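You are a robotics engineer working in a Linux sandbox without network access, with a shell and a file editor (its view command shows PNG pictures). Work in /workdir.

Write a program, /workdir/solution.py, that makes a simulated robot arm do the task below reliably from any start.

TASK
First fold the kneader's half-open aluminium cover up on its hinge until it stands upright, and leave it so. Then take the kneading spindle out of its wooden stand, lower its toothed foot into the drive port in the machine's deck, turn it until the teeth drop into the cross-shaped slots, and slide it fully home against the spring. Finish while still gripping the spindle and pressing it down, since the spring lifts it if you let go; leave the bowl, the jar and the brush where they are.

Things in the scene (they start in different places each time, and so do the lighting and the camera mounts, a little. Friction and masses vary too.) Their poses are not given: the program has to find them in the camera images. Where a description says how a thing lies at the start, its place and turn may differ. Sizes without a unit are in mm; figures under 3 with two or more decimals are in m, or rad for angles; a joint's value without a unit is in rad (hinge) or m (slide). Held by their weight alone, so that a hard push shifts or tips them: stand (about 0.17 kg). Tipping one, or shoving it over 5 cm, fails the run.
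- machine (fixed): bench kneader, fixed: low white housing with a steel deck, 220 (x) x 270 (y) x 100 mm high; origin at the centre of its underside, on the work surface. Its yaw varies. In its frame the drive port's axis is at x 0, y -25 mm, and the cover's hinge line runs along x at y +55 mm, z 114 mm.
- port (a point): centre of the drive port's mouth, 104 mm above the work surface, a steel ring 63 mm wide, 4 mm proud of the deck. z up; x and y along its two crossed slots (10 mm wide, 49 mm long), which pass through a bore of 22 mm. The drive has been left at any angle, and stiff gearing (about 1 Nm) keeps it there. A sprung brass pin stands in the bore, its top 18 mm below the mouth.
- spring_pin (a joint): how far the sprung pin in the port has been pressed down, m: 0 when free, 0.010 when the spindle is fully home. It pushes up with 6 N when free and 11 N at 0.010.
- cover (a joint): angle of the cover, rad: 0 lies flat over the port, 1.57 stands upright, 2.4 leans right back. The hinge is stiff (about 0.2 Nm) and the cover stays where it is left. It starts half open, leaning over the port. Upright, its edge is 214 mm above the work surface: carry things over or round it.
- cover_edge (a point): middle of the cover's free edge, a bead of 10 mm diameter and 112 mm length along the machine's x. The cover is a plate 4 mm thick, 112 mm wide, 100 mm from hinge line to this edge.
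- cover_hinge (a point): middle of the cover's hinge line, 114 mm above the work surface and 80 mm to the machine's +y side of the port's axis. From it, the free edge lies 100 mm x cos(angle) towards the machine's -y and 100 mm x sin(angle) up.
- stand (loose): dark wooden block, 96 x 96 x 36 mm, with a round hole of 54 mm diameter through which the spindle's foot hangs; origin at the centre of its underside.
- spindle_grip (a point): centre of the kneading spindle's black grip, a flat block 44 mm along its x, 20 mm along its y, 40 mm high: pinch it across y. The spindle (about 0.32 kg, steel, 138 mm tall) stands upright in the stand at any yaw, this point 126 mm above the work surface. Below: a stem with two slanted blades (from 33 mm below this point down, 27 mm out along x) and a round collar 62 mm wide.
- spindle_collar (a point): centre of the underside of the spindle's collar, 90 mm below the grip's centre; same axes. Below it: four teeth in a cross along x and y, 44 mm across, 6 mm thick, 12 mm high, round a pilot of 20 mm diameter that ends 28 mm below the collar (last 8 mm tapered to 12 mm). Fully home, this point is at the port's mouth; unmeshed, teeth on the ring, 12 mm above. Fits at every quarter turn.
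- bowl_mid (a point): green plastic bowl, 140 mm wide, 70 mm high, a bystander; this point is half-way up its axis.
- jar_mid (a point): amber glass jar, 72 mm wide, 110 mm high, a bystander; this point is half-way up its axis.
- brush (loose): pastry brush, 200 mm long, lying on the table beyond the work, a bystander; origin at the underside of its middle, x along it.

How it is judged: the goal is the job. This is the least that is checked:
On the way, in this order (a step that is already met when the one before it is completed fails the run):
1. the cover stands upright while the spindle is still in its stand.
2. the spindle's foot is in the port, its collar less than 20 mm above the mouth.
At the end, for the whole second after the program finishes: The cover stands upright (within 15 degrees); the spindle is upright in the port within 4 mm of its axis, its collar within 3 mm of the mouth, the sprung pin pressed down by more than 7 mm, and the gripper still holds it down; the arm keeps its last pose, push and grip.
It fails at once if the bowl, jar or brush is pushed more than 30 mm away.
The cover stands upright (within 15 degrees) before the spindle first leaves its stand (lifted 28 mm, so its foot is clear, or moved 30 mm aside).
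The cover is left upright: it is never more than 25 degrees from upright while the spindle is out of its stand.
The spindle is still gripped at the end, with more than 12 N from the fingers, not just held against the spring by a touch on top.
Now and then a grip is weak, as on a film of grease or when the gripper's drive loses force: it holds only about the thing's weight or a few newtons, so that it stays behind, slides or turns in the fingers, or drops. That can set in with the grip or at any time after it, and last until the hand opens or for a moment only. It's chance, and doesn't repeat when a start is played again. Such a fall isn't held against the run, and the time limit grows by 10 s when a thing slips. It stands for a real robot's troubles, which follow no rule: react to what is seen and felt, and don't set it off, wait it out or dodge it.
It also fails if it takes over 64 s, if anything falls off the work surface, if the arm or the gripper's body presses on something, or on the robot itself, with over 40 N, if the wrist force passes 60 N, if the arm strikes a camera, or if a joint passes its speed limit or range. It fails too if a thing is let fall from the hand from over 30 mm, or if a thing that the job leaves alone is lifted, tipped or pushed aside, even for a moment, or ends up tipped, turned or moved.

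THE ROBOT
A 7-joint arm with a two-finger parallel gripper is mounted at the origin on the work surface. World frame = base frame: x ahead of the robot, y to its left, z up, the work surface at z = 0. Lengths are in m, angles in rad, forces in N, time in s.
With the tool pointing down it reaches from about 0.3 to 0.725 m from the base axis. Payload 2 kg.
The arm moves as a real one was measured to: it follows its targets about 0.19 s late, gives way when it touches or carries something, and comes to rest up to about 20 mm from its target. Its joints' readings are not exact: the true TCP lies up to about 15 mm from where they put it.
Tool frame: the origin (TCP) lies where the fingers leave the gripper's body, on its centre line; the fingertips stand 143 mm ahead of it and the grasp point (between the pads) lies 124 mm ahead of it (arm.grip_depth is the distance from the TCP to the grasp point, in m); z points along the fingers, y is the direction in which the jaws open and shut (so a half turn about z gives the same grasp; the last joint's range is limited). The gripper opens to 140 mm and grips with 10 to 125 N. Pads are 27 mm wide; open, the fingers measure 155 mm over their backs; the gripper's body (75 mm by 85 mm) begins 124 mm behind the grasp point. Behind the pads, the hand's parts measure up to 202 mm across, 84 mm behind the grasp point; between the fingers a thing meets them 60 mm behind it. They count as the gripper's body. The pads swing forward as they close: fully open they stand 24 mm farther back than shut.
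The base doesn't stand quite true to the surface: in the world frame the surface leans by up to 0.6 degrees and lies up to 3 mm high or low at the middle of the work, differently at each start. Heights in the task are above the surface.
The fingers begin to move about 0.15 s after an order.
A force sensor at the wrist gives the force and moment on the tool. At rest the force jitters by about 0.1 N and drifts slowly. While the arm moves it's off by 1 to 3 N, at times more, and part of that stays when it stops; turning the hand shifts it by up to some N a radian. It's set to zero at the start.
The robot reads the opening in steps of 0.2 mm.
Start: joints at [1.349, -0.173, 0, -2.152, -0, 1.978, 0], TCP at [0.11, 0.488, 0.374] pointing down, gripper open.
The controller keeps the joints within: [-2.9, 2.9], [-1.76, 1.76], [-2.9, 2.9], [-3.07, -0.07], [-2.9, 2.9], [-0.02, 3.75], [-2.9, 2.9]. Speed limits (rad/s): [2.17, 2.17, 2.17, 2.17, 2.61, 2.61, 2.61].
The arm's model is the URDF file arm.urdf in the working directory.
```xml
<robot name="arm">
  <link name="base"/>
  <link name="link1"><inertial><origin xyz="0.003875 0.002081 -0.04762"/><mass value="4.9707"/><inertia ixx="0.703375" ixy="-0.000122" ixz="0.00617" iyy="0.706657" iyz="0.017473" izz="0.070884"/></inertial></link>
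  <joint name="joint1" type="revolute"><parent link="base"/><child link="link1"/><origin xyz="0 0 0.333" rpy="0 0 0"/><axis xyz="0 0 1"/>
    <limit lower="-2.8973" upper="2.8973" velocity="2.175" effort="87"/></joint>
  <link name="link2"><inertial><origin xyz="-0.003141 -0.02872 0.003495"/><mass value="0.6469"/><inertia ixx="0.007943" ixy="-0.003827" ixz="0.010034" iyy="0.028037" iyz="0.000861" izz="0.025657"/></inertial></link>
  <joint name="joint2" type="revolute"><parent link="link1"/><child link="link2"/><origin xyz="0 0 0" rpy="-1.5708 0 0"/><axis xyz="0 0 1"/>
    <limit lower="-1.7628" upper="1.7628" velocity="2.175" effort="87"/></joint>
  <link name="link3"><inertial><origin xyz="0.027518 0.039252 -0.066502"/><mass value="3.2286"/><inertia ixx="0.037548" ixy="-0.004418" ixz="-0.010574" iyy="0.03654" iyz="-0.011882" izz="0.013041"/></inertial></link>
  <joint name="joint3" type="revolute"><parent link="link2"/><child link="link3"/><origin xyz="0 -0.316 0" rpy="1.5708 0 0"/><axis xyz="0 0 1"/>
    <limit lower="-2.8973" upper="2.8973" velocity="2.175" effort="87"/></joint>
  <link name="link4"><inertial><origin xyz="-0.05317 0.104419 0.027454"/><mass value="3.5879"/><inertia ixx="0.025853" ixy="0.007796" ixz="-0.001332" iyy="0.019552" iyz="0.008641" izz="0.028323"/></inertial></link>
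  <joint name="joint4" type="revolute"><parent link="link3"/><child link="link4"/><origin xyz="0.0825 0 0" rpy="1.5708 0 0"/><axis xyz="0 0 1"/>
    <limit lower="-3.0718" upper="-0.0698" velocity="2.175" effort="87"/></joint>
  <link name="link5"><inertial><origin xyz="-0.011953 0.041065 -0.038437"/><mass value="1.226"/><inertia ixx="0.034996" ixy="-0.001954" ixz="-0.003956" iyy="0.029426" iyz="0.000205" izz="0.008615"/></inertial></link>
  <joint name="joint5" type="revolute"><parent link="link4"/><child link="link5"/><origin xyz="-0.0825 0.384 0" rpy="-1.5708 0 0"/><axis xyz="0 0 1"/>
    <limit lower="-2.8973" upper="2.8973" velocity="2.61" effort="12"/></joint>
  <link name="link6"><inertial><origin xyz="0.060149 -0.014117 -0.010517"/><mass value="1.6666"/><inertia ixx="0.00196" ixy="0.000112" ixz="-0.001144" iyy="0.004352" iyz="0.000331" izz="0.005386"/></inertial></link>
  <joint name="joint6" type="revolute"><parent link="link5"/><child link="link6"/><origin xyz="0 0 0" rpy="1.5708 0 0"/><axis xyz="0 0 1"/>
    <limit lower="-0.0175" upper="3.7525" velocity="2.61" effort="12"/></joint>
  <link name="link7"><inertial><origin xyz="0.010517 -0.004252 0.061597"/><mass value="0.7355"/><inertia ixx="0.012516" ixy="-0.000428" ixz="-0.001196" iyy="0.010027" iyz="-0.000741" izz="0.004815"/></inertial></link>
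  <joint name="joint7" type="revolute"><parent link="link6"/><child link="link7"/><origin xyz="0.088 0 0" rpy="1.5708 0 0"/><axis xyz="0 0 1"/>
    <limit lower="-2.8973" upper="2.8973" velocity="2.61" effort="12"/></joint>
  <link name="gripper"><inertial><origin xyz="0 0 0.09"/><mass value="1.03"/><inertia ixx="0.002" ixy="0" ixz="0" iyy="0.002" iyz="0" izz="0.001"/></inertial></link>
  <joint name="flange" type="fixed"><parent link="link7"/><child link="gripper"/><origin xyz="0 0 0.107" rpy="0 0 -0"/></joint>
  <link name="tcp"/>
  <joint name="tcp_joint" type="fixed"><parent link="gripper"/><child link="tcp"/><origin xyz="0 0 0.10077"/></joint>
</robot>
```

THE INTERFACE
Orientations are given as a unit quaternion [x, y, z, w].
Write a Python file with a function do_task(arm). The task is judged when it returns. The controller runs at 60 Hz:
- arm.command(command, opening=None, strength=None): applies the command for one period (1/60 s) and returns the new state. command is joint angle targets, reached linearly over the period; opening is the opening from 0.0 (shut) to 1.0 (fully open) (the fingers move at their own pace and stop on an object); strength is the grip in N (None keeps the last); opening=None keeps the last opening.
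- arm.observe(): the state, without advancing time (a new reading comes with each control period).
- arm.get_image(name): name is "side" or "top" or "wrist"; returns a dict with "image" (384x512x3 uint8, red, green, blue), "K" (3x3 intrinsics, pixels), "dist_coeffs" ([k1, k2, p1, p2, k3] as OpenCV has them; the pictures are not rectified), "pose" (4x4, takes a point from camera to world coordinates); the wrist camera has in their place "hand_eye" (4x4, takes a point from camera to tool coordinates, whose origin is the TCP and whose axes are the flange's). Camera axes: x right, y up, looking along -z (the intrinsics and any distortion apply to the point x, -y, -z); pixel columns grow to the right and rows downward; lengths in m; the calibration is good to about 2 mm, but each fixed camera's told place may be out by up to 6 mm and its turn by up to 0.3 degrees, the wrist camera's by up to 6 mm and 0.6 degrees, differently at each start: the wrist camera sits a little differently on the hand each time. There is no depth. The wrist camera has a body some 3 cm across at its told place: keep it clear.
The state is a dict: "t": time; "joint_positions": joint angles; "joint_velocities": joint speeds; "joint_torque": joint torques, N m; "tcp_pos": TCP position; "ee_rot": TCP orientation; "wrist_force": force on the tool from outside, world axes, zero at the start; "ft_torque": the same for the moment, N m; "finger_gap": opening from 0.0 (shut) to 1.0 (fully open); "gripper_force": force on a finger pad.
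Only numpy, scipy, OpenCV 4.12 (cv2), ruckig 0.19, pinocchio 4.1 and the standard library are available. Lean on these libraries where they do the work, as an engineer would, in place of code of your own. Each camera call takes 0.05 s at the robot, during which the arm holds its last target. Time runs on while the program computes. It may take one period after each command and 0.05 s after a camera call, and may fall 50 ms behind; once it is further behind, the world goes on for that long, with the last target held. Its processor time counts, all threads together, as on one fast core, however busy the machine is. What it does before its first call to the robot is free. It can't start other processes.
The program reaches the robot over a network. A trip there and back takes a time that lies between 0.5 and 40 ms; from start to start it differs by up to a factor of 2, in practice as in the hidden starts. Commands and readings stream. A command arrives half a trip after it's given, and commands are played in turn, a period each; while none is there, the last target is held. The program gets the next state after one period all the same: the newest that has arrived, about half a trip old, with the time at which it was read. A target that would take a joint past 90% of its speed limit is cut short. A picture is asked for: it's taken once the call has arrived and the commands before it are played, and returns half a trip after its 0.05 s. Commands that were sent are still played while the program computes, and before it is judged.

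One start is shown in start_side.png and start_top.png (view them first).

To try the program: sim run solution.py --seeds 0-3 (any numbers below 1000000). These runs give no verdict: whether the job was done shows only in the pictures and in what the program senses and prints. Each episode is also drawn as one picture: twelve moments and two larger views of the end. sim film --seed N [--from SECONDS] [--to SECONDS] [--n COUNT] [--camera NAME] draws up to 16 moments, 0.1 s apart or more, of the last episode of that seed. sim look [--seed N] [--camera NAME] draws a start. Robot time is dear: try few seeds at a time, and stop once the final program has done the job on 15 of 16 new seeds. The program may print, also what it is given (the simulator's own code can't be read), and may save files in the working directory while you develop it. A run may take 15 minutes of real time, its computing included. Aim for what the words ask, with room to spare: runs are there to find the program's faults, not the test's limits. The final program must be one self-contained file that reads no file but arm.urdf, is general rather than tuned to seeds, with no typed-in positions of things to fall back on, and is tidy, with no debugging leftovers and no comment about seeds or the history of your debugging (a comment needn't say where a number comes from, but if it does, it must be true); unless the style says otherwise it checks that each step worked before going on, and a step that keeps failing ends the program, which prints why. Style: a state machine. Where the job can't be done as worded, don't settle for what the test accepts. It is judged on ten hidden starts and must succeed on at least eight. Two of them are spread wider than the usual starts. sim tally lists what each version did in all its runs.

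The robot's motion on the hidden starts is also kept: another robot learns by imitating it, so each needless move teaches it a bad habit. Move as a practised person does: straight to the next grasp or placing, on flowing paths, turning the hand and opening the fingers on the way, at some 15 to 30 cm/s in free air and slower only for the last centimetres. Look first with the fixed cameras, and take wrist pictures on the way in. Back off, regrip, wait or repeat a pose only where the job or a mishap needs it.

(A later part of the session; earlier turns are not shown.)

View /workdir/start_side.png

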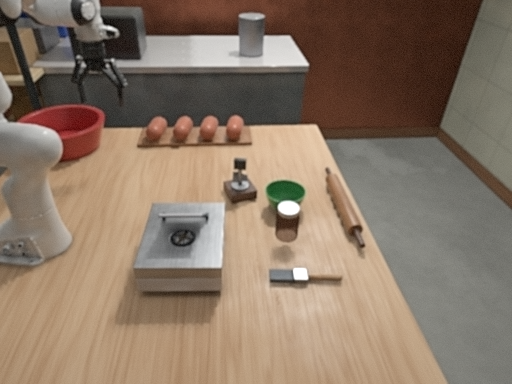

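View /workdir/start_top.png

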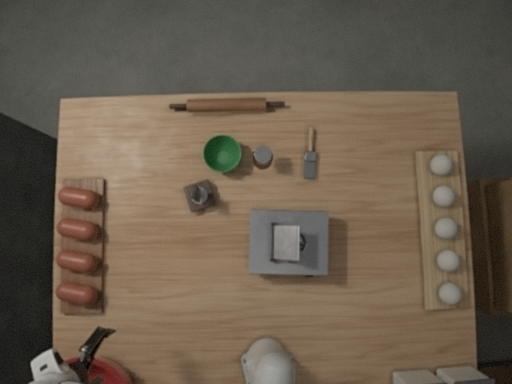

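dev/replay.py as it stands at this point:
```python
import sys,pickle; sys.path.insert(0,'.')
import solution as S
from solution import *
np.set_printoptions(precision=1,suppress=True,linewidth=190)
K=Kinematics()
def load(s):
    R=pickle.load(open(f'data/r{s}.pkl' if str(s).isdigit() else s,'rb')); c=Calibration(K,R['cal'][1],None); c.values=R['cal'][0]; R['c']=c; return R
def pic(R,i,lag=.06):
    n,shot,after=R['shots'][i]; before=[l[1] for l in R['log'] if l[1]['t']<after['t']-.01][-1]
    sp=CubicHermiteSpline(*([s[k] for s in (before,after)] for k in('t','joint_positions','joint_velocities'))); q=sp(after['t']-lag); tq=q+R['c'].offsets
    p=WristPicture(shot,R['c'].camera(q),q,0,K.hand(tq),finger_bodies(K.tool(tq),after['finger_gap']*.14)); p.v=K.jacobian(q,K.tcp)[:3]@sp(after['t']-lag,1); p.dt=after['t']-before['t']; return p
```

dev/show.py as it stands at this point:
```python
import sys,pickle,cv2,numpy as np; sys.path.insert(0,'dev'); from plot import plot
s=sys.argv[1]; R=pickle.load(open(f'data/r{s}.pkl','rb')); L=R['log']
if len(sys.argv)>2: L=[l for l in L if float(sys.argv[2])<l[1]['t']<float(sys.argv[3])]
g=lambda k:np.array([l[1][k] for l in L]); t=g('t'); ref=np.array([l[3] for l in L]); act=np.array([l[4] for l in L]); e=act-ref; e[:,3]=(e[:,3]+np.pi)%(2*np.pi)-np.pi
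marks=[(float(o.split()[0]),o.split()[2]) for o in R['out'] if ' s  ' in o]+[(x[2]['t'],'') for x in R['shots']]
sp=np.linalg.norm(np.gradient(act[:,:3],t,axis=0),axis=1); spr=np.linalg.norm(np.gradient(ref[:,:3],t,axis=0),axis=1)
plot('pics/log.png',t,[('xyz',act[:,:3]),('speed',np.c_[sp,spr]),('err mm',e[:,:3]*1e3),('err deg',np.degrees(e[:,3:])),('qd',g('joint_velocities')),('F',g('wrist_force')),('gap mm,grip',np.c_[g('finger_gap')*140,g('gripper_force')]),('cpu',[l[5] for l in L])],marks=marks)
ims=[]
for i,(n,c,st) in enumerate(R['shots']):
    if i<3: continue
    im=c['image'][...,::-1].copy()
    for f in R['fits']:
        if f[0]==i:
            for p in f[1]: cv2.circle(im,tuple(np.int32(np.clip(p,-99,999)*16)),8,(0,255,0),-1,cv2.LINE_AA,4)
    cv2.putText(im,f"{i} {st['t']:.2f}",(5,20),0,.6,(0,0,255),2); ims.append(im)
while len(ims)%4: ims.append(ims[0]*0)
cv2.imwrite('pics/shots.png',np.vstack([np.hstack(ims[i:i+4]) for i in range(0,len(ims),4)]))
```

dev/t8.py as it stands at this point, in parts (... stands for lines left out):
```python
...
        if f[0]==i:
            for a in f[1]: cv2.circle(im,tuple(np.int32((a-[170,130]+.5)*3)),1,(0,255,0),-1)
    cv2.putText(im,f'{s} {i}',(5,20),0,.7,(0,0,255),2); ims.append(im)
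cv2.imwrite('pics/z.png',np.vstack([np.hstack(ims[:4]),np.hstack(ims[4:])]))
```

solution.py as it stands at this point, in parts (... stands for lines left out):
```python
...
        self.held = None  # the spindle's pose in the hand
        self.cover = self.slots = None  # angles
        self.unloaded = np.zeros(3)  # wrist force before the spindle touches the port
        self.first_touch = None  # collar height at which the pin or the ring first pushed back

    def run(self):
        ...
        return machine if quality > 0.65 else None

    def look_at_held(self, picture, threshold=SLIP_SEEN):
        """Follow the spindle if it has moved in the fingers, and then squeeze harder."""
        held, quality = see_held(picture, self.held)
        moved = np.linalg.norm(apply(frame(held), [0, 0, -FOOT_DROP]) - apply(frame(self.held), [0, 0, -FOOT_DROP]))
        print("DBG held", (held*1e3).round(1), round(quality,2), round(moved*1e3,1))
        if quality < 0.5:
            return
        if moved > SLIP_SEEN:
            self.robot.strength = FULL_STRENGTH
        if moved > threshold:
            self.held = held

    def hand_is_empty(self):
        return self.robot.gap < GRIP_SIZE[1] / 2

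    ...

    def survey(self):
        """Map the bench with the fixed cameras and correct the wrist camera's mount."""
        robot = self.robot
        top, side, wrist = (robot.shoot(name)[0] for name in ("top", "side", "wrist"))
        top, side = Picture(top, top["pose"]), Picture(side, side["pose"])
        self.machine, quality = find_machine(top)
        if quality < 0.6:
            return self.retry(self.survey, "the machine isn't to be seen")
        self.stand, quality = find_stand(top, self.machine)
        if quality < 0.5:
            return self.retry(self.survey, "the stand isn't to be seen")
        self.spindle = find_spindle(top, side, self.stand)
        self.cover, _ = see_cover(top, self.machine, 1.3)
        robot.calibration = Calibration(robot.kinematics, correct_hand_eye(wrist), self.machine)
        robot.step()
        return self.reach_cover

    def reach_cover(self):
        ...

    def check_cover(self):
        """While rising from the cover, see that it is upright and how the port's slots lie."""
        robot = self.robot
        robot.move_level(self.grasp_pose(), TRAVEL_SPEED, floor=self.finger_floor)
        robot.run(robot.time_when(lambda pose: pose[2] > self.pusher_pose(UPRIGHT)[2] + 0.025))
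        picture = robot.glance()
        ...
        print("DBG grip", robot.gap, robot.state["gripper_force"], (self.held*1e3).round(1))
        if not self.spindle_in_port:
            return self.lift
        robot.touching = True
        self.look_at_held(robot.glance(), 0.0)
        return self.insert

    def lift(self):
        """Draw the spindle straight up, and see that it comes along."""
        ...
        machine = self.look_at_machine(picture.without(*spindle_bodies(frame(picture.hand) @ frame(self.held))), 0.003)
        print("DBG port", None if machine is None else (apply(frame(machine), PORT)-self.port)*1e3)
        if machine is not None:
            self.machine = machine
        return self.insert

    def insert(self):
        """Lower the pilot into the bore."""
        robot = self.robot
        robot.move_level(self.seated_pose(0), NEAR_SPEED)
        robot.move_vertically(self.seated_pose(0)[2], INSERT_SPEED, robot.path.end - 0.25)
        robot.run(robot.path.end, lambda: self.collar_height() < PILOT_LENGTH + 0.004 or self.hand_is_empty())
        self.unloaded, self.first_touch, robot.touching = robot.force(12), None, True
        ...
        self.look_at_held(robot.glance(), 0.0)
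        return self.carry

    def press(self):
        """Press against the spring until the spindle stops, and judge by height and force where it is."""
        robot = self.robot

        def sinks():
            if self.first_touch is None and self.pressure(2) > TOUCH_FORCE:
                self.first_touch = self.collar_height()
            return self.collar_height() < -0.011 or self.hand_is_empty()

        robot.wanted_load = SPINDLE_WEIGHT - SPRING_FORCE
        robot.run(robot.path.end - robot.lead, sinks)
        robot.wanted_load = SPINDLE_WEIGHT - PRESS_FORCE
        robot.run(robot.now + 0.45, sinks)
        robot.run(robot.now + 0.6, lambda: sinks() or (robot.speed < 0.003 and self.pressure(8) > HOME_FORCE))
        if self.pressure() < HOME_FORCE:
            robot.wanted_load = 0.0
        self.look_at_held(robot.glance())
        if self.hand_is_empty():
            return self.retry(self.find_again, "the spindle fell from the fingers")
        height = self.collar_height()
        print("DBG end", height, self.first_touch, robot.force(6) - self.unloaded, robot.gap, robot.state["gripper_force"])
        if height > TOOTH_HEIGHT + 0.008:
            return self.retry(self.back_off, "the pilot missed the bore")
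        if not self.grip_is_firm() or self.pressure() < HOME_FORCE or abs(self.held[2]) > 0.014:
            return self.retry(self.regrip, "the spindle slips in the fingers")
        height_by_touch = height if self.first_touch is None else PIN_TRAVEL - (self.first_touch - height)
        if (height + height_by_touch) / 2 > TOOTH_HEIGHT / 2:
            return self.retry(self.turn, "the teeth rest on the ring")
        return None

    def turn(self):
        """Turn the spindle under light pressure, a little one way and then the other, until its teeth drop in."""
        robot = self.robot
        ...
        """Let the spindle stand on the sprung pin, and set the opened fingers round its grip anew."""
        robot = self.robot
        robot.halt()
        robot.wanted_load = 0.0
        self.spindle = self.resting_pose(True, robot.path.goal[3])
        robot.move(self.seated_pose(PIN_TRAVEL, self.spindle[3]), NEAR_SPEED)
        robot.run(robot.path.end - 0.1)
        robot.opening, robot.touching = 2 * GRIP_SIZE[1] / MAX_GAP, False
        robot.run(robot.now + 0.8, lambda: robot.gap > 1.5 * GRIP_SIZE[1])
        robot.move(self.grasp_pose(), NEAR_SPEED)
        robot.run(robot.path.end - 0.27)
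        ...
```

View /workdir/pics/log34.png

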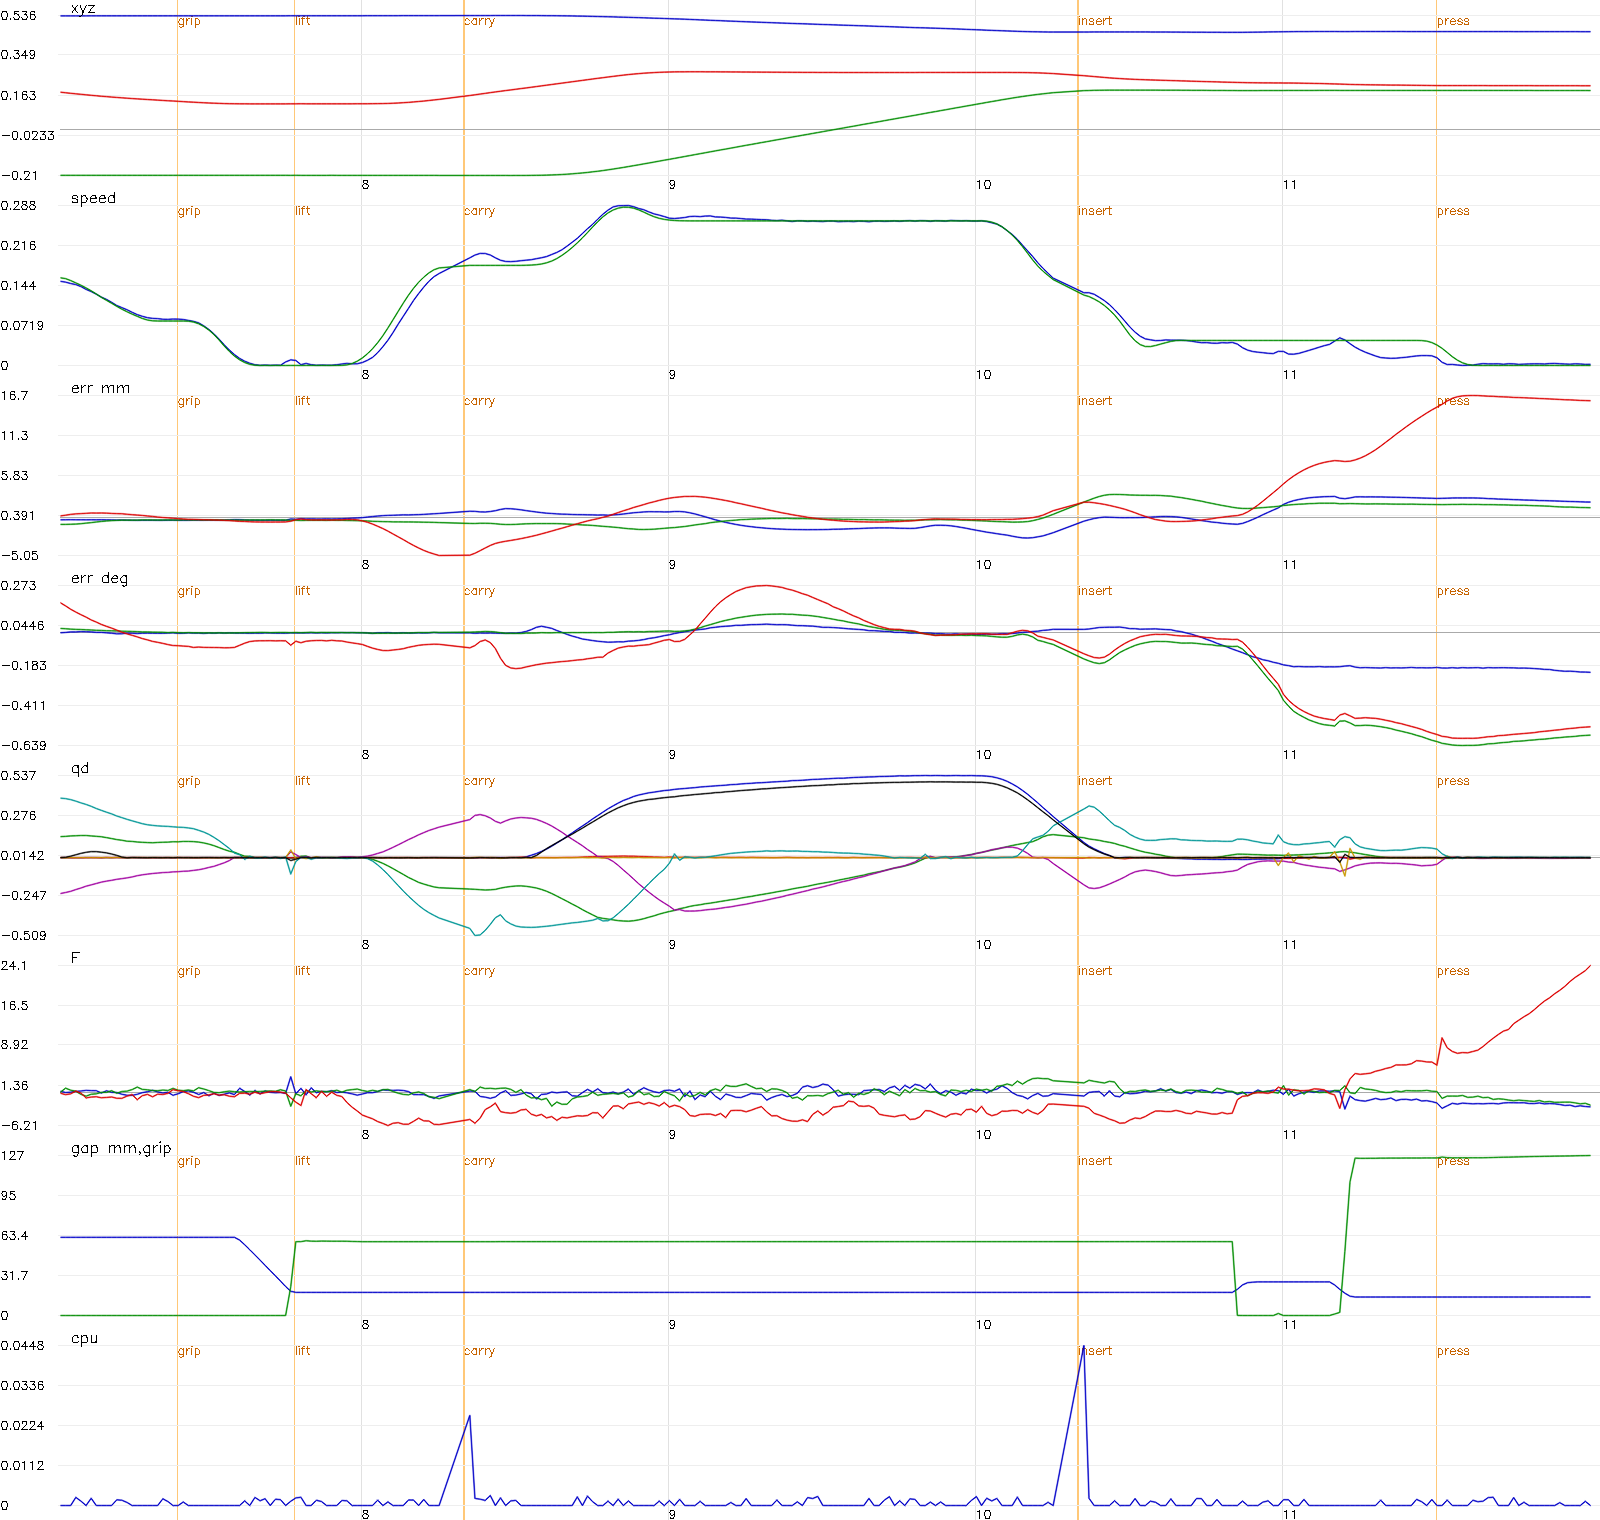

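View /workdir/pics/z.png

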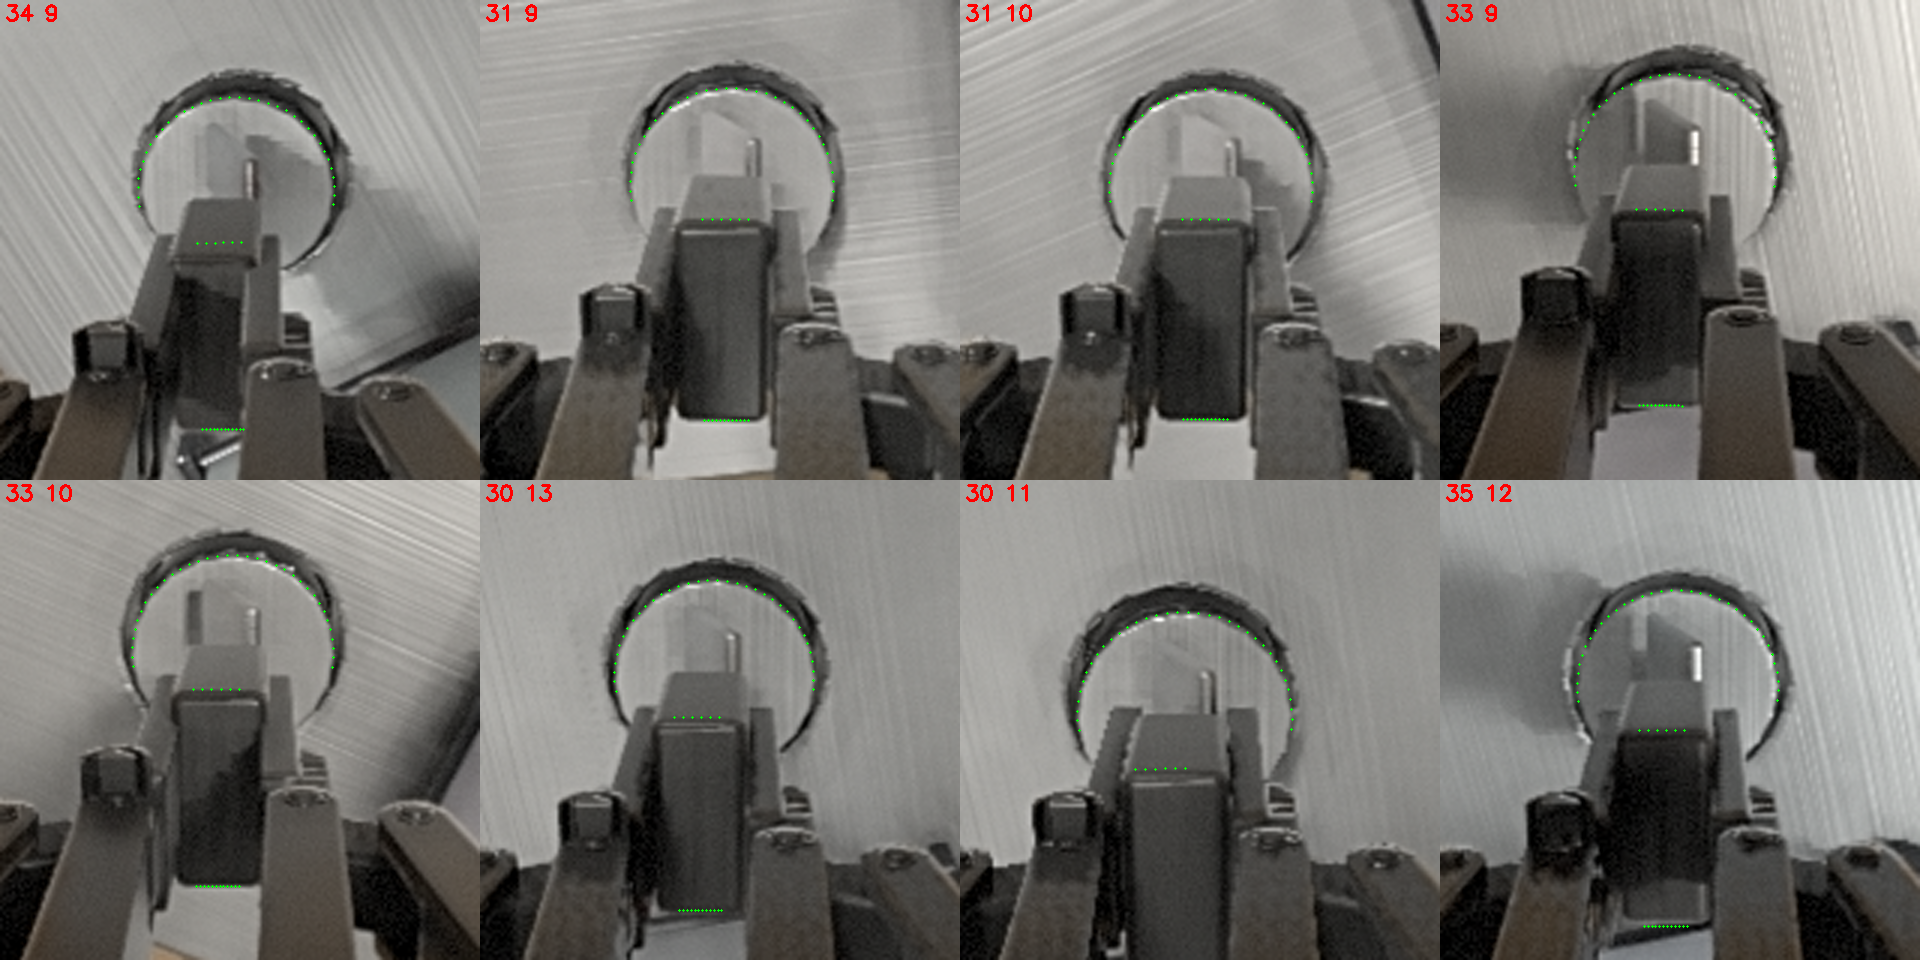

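```bash
cd /workdir && python - <<'P'
s=open('solution.py').read()
def rep(a,b):
    global s
    assert s.count(a)==1,(s.count(a),a); s=s.replace(a,b)
rep('''        """Follow the spindle if it has moved in the fingers, and then squeeze harder."""''','''        """Follow the spindle where it has moved in the fingers; returns whether it has slipped."""''')
rep('''        if quality < 0.5:
            return
        if moved > SLIP_SEEN:
            self.robot.strength = FULL_STRENGTH
        if moved > threshold:
            self.held = held
''','''        if quality < 0.5:
            return False
        if moved > threshold:
            self.held = held
        if moved > SLIP_SEEN:
            self.robot.strength = FULL_STRENGTH
        return moved > SLIP_SEEN
''')
rep('''  # collar height at which the pin or the ring first pushed back''','''  # the hand's height when the pin or the ring first pushed back''')
rep('''        robot = self.robot
        robot.opening = 0.0
        if not robot.run(max(''','''        robot = self.robot
        robot.opening, empty = 0.0, robot.force(12)
        if not robot.run(max(''')
rep('''        robot.touching = True
        self.look_at_held(robot.glance(), 0.0)
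        return self.insert
''','''        self.unloaded, self.first_touch, robot.touching = empty - [0, 0, SPINDLE_WEIGHT], None, True
        robot.move(self.seated_pose(0), INSERT_SPEED)
        return self.press
''')
rep('''            self.machine = machine
        return self.insert
''','''            self.machine = machine
        robot.move_level(self.seated_pose(0), NEAR_SPEED)
        return self.insert
''')
rep('''        robot.move_level(self.seated_pose(0), NEAR_SPEED)
        robot.move_vertically(self.seated_pose(0)[2], INSERT_SPEED, robot.path.end - 0.25)''','''        robot.move_vertically(self.seated_pose(0)[2], INSERT_SPEED, robot.path.end - 0.25)''')
i=s.index('    def press(self):'); j=s.index('    def turn(self):')
s=s[:i]+'''    def press(self):
        """Press against the spring until the spindle stops."""
        robot = self.robot

        def slips():
            if self.first_touch is None and self.pressure(2) > TOUCH_FORCE:
                self.first_touch = robot.hand[2]
            return self.collar_height() < -0.011 or not self.grip_is_firm()

        down = max(robot.path.end - robot.lead, robot.now)
        for force, until in ((SPRING_FORCE, down), (PRESS_FORCE, down + 0.45)):
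            robot.wanted_load = SPINDLE_WEIGHT - force
            if robot.run(until, slips):
                return self.retry(self.regrip, "the spindle slips in the fingers")
        robot.run(robot.now + 0.6, lambda: slips() or (robot.speed < 0.003 and self.pressure(8) > HOME_FORCE))
        return self.check_seat

    def check_seat(self):
        """Judge by the grip, the force, the collar's height and the spring's travel whether the spindle is home."""
        robot = self.robot
        slipped = self.look_at_held(robot.glance()) or abs(self.held[2]) > 0.014
        print("DBG end", self.collar_height(), self.first_touch and self.first_touch - robot.hand[2], robot.force(6) - self.unloaded, robot.gap, robot.state["gripper_force"])
        if slipped or not self.grip_is_firm() or self.pressure() < HOME_FORCE or self.first_touch is None:
            return self.retry(self.regrip, "the spindle slips in the fingers")
        travel_left = PIN_TRAVEL - (self.first_touch - robot.hand[2])
        if (self.collar_height() + travel_left) / 2 > PIN_TRAVEL / 2:
            return self.retry(self.turn, "the teeth rest on the ring")
        return None

'''+s[j:]
rep('''        robot.wanted_load = 0.0
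        self.spindle = self.resting_pose(True''','''        robot.wanted_load = 0.0
        if robot.run(robot.now + 0.25, self.hand_is_empty):
            return self.find_again
        self.look_at_held(robot.glance())
        if self.collar_height() > PILOT_LENGTH - 0.006:
            return self.retry(self.back_off, "the pilot missed the bore")
        self.spindle = self.resting_pose(True''')
open('solution.py','w').write(s)
P
cat > dev/t9.py <<'P'
import sys,re; sys.path.insert(0,'dev')
from replay import *
ims=[]
for s in (31,32,35,33):
    R=load(s); p=pic(R,3,.054); m,q=see_machine(p,R['final']['machine'],.7,.015); a,sc=see_cover(p.without(*p.fingers),m,1.3)
    im=cv2.resize(p.rgb[...,::-1],None,fx=2,fy=2,interpolation=cv2.INTER_CUBIC)
    for x in p.edges(cover_outline(m,a,p.eye)[0][0])[0]: cv2.circle(im,tuple(np.int32((x+.5)*2)),2,(0,255,0),-1)
    ims.append(im); print(s,a,sc,m*1e3)
cv2.imwrite('pics/z.png',np.vstack([np.hstack(ims[:2]),np.hstack(ims[2:])]))
P
python dev/t9.py; python dev/show.py 32 0 10
```

View /workdir/pics/z.png

View /workdir/pics/log.png

```text
31 0.6899999999999996 0.4072795311609904 [ 513.6 -227.5   -1.6  -21.1  -15.3   -2.4]
32 0.7199999999999995 0.3749987681706746 [ 631.3 -140.6    0.2 -121.4  -10.8    1.1]
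35 0.5399999999999998 0.4834202130635579 [ 480.  -355.7    1.1  317.1   -0.2   -1.9]
33 0.5999999999999996 0.39691221714019775 [ 511.9  285.6    2.3 -165.    -0.1   -1. ]
```

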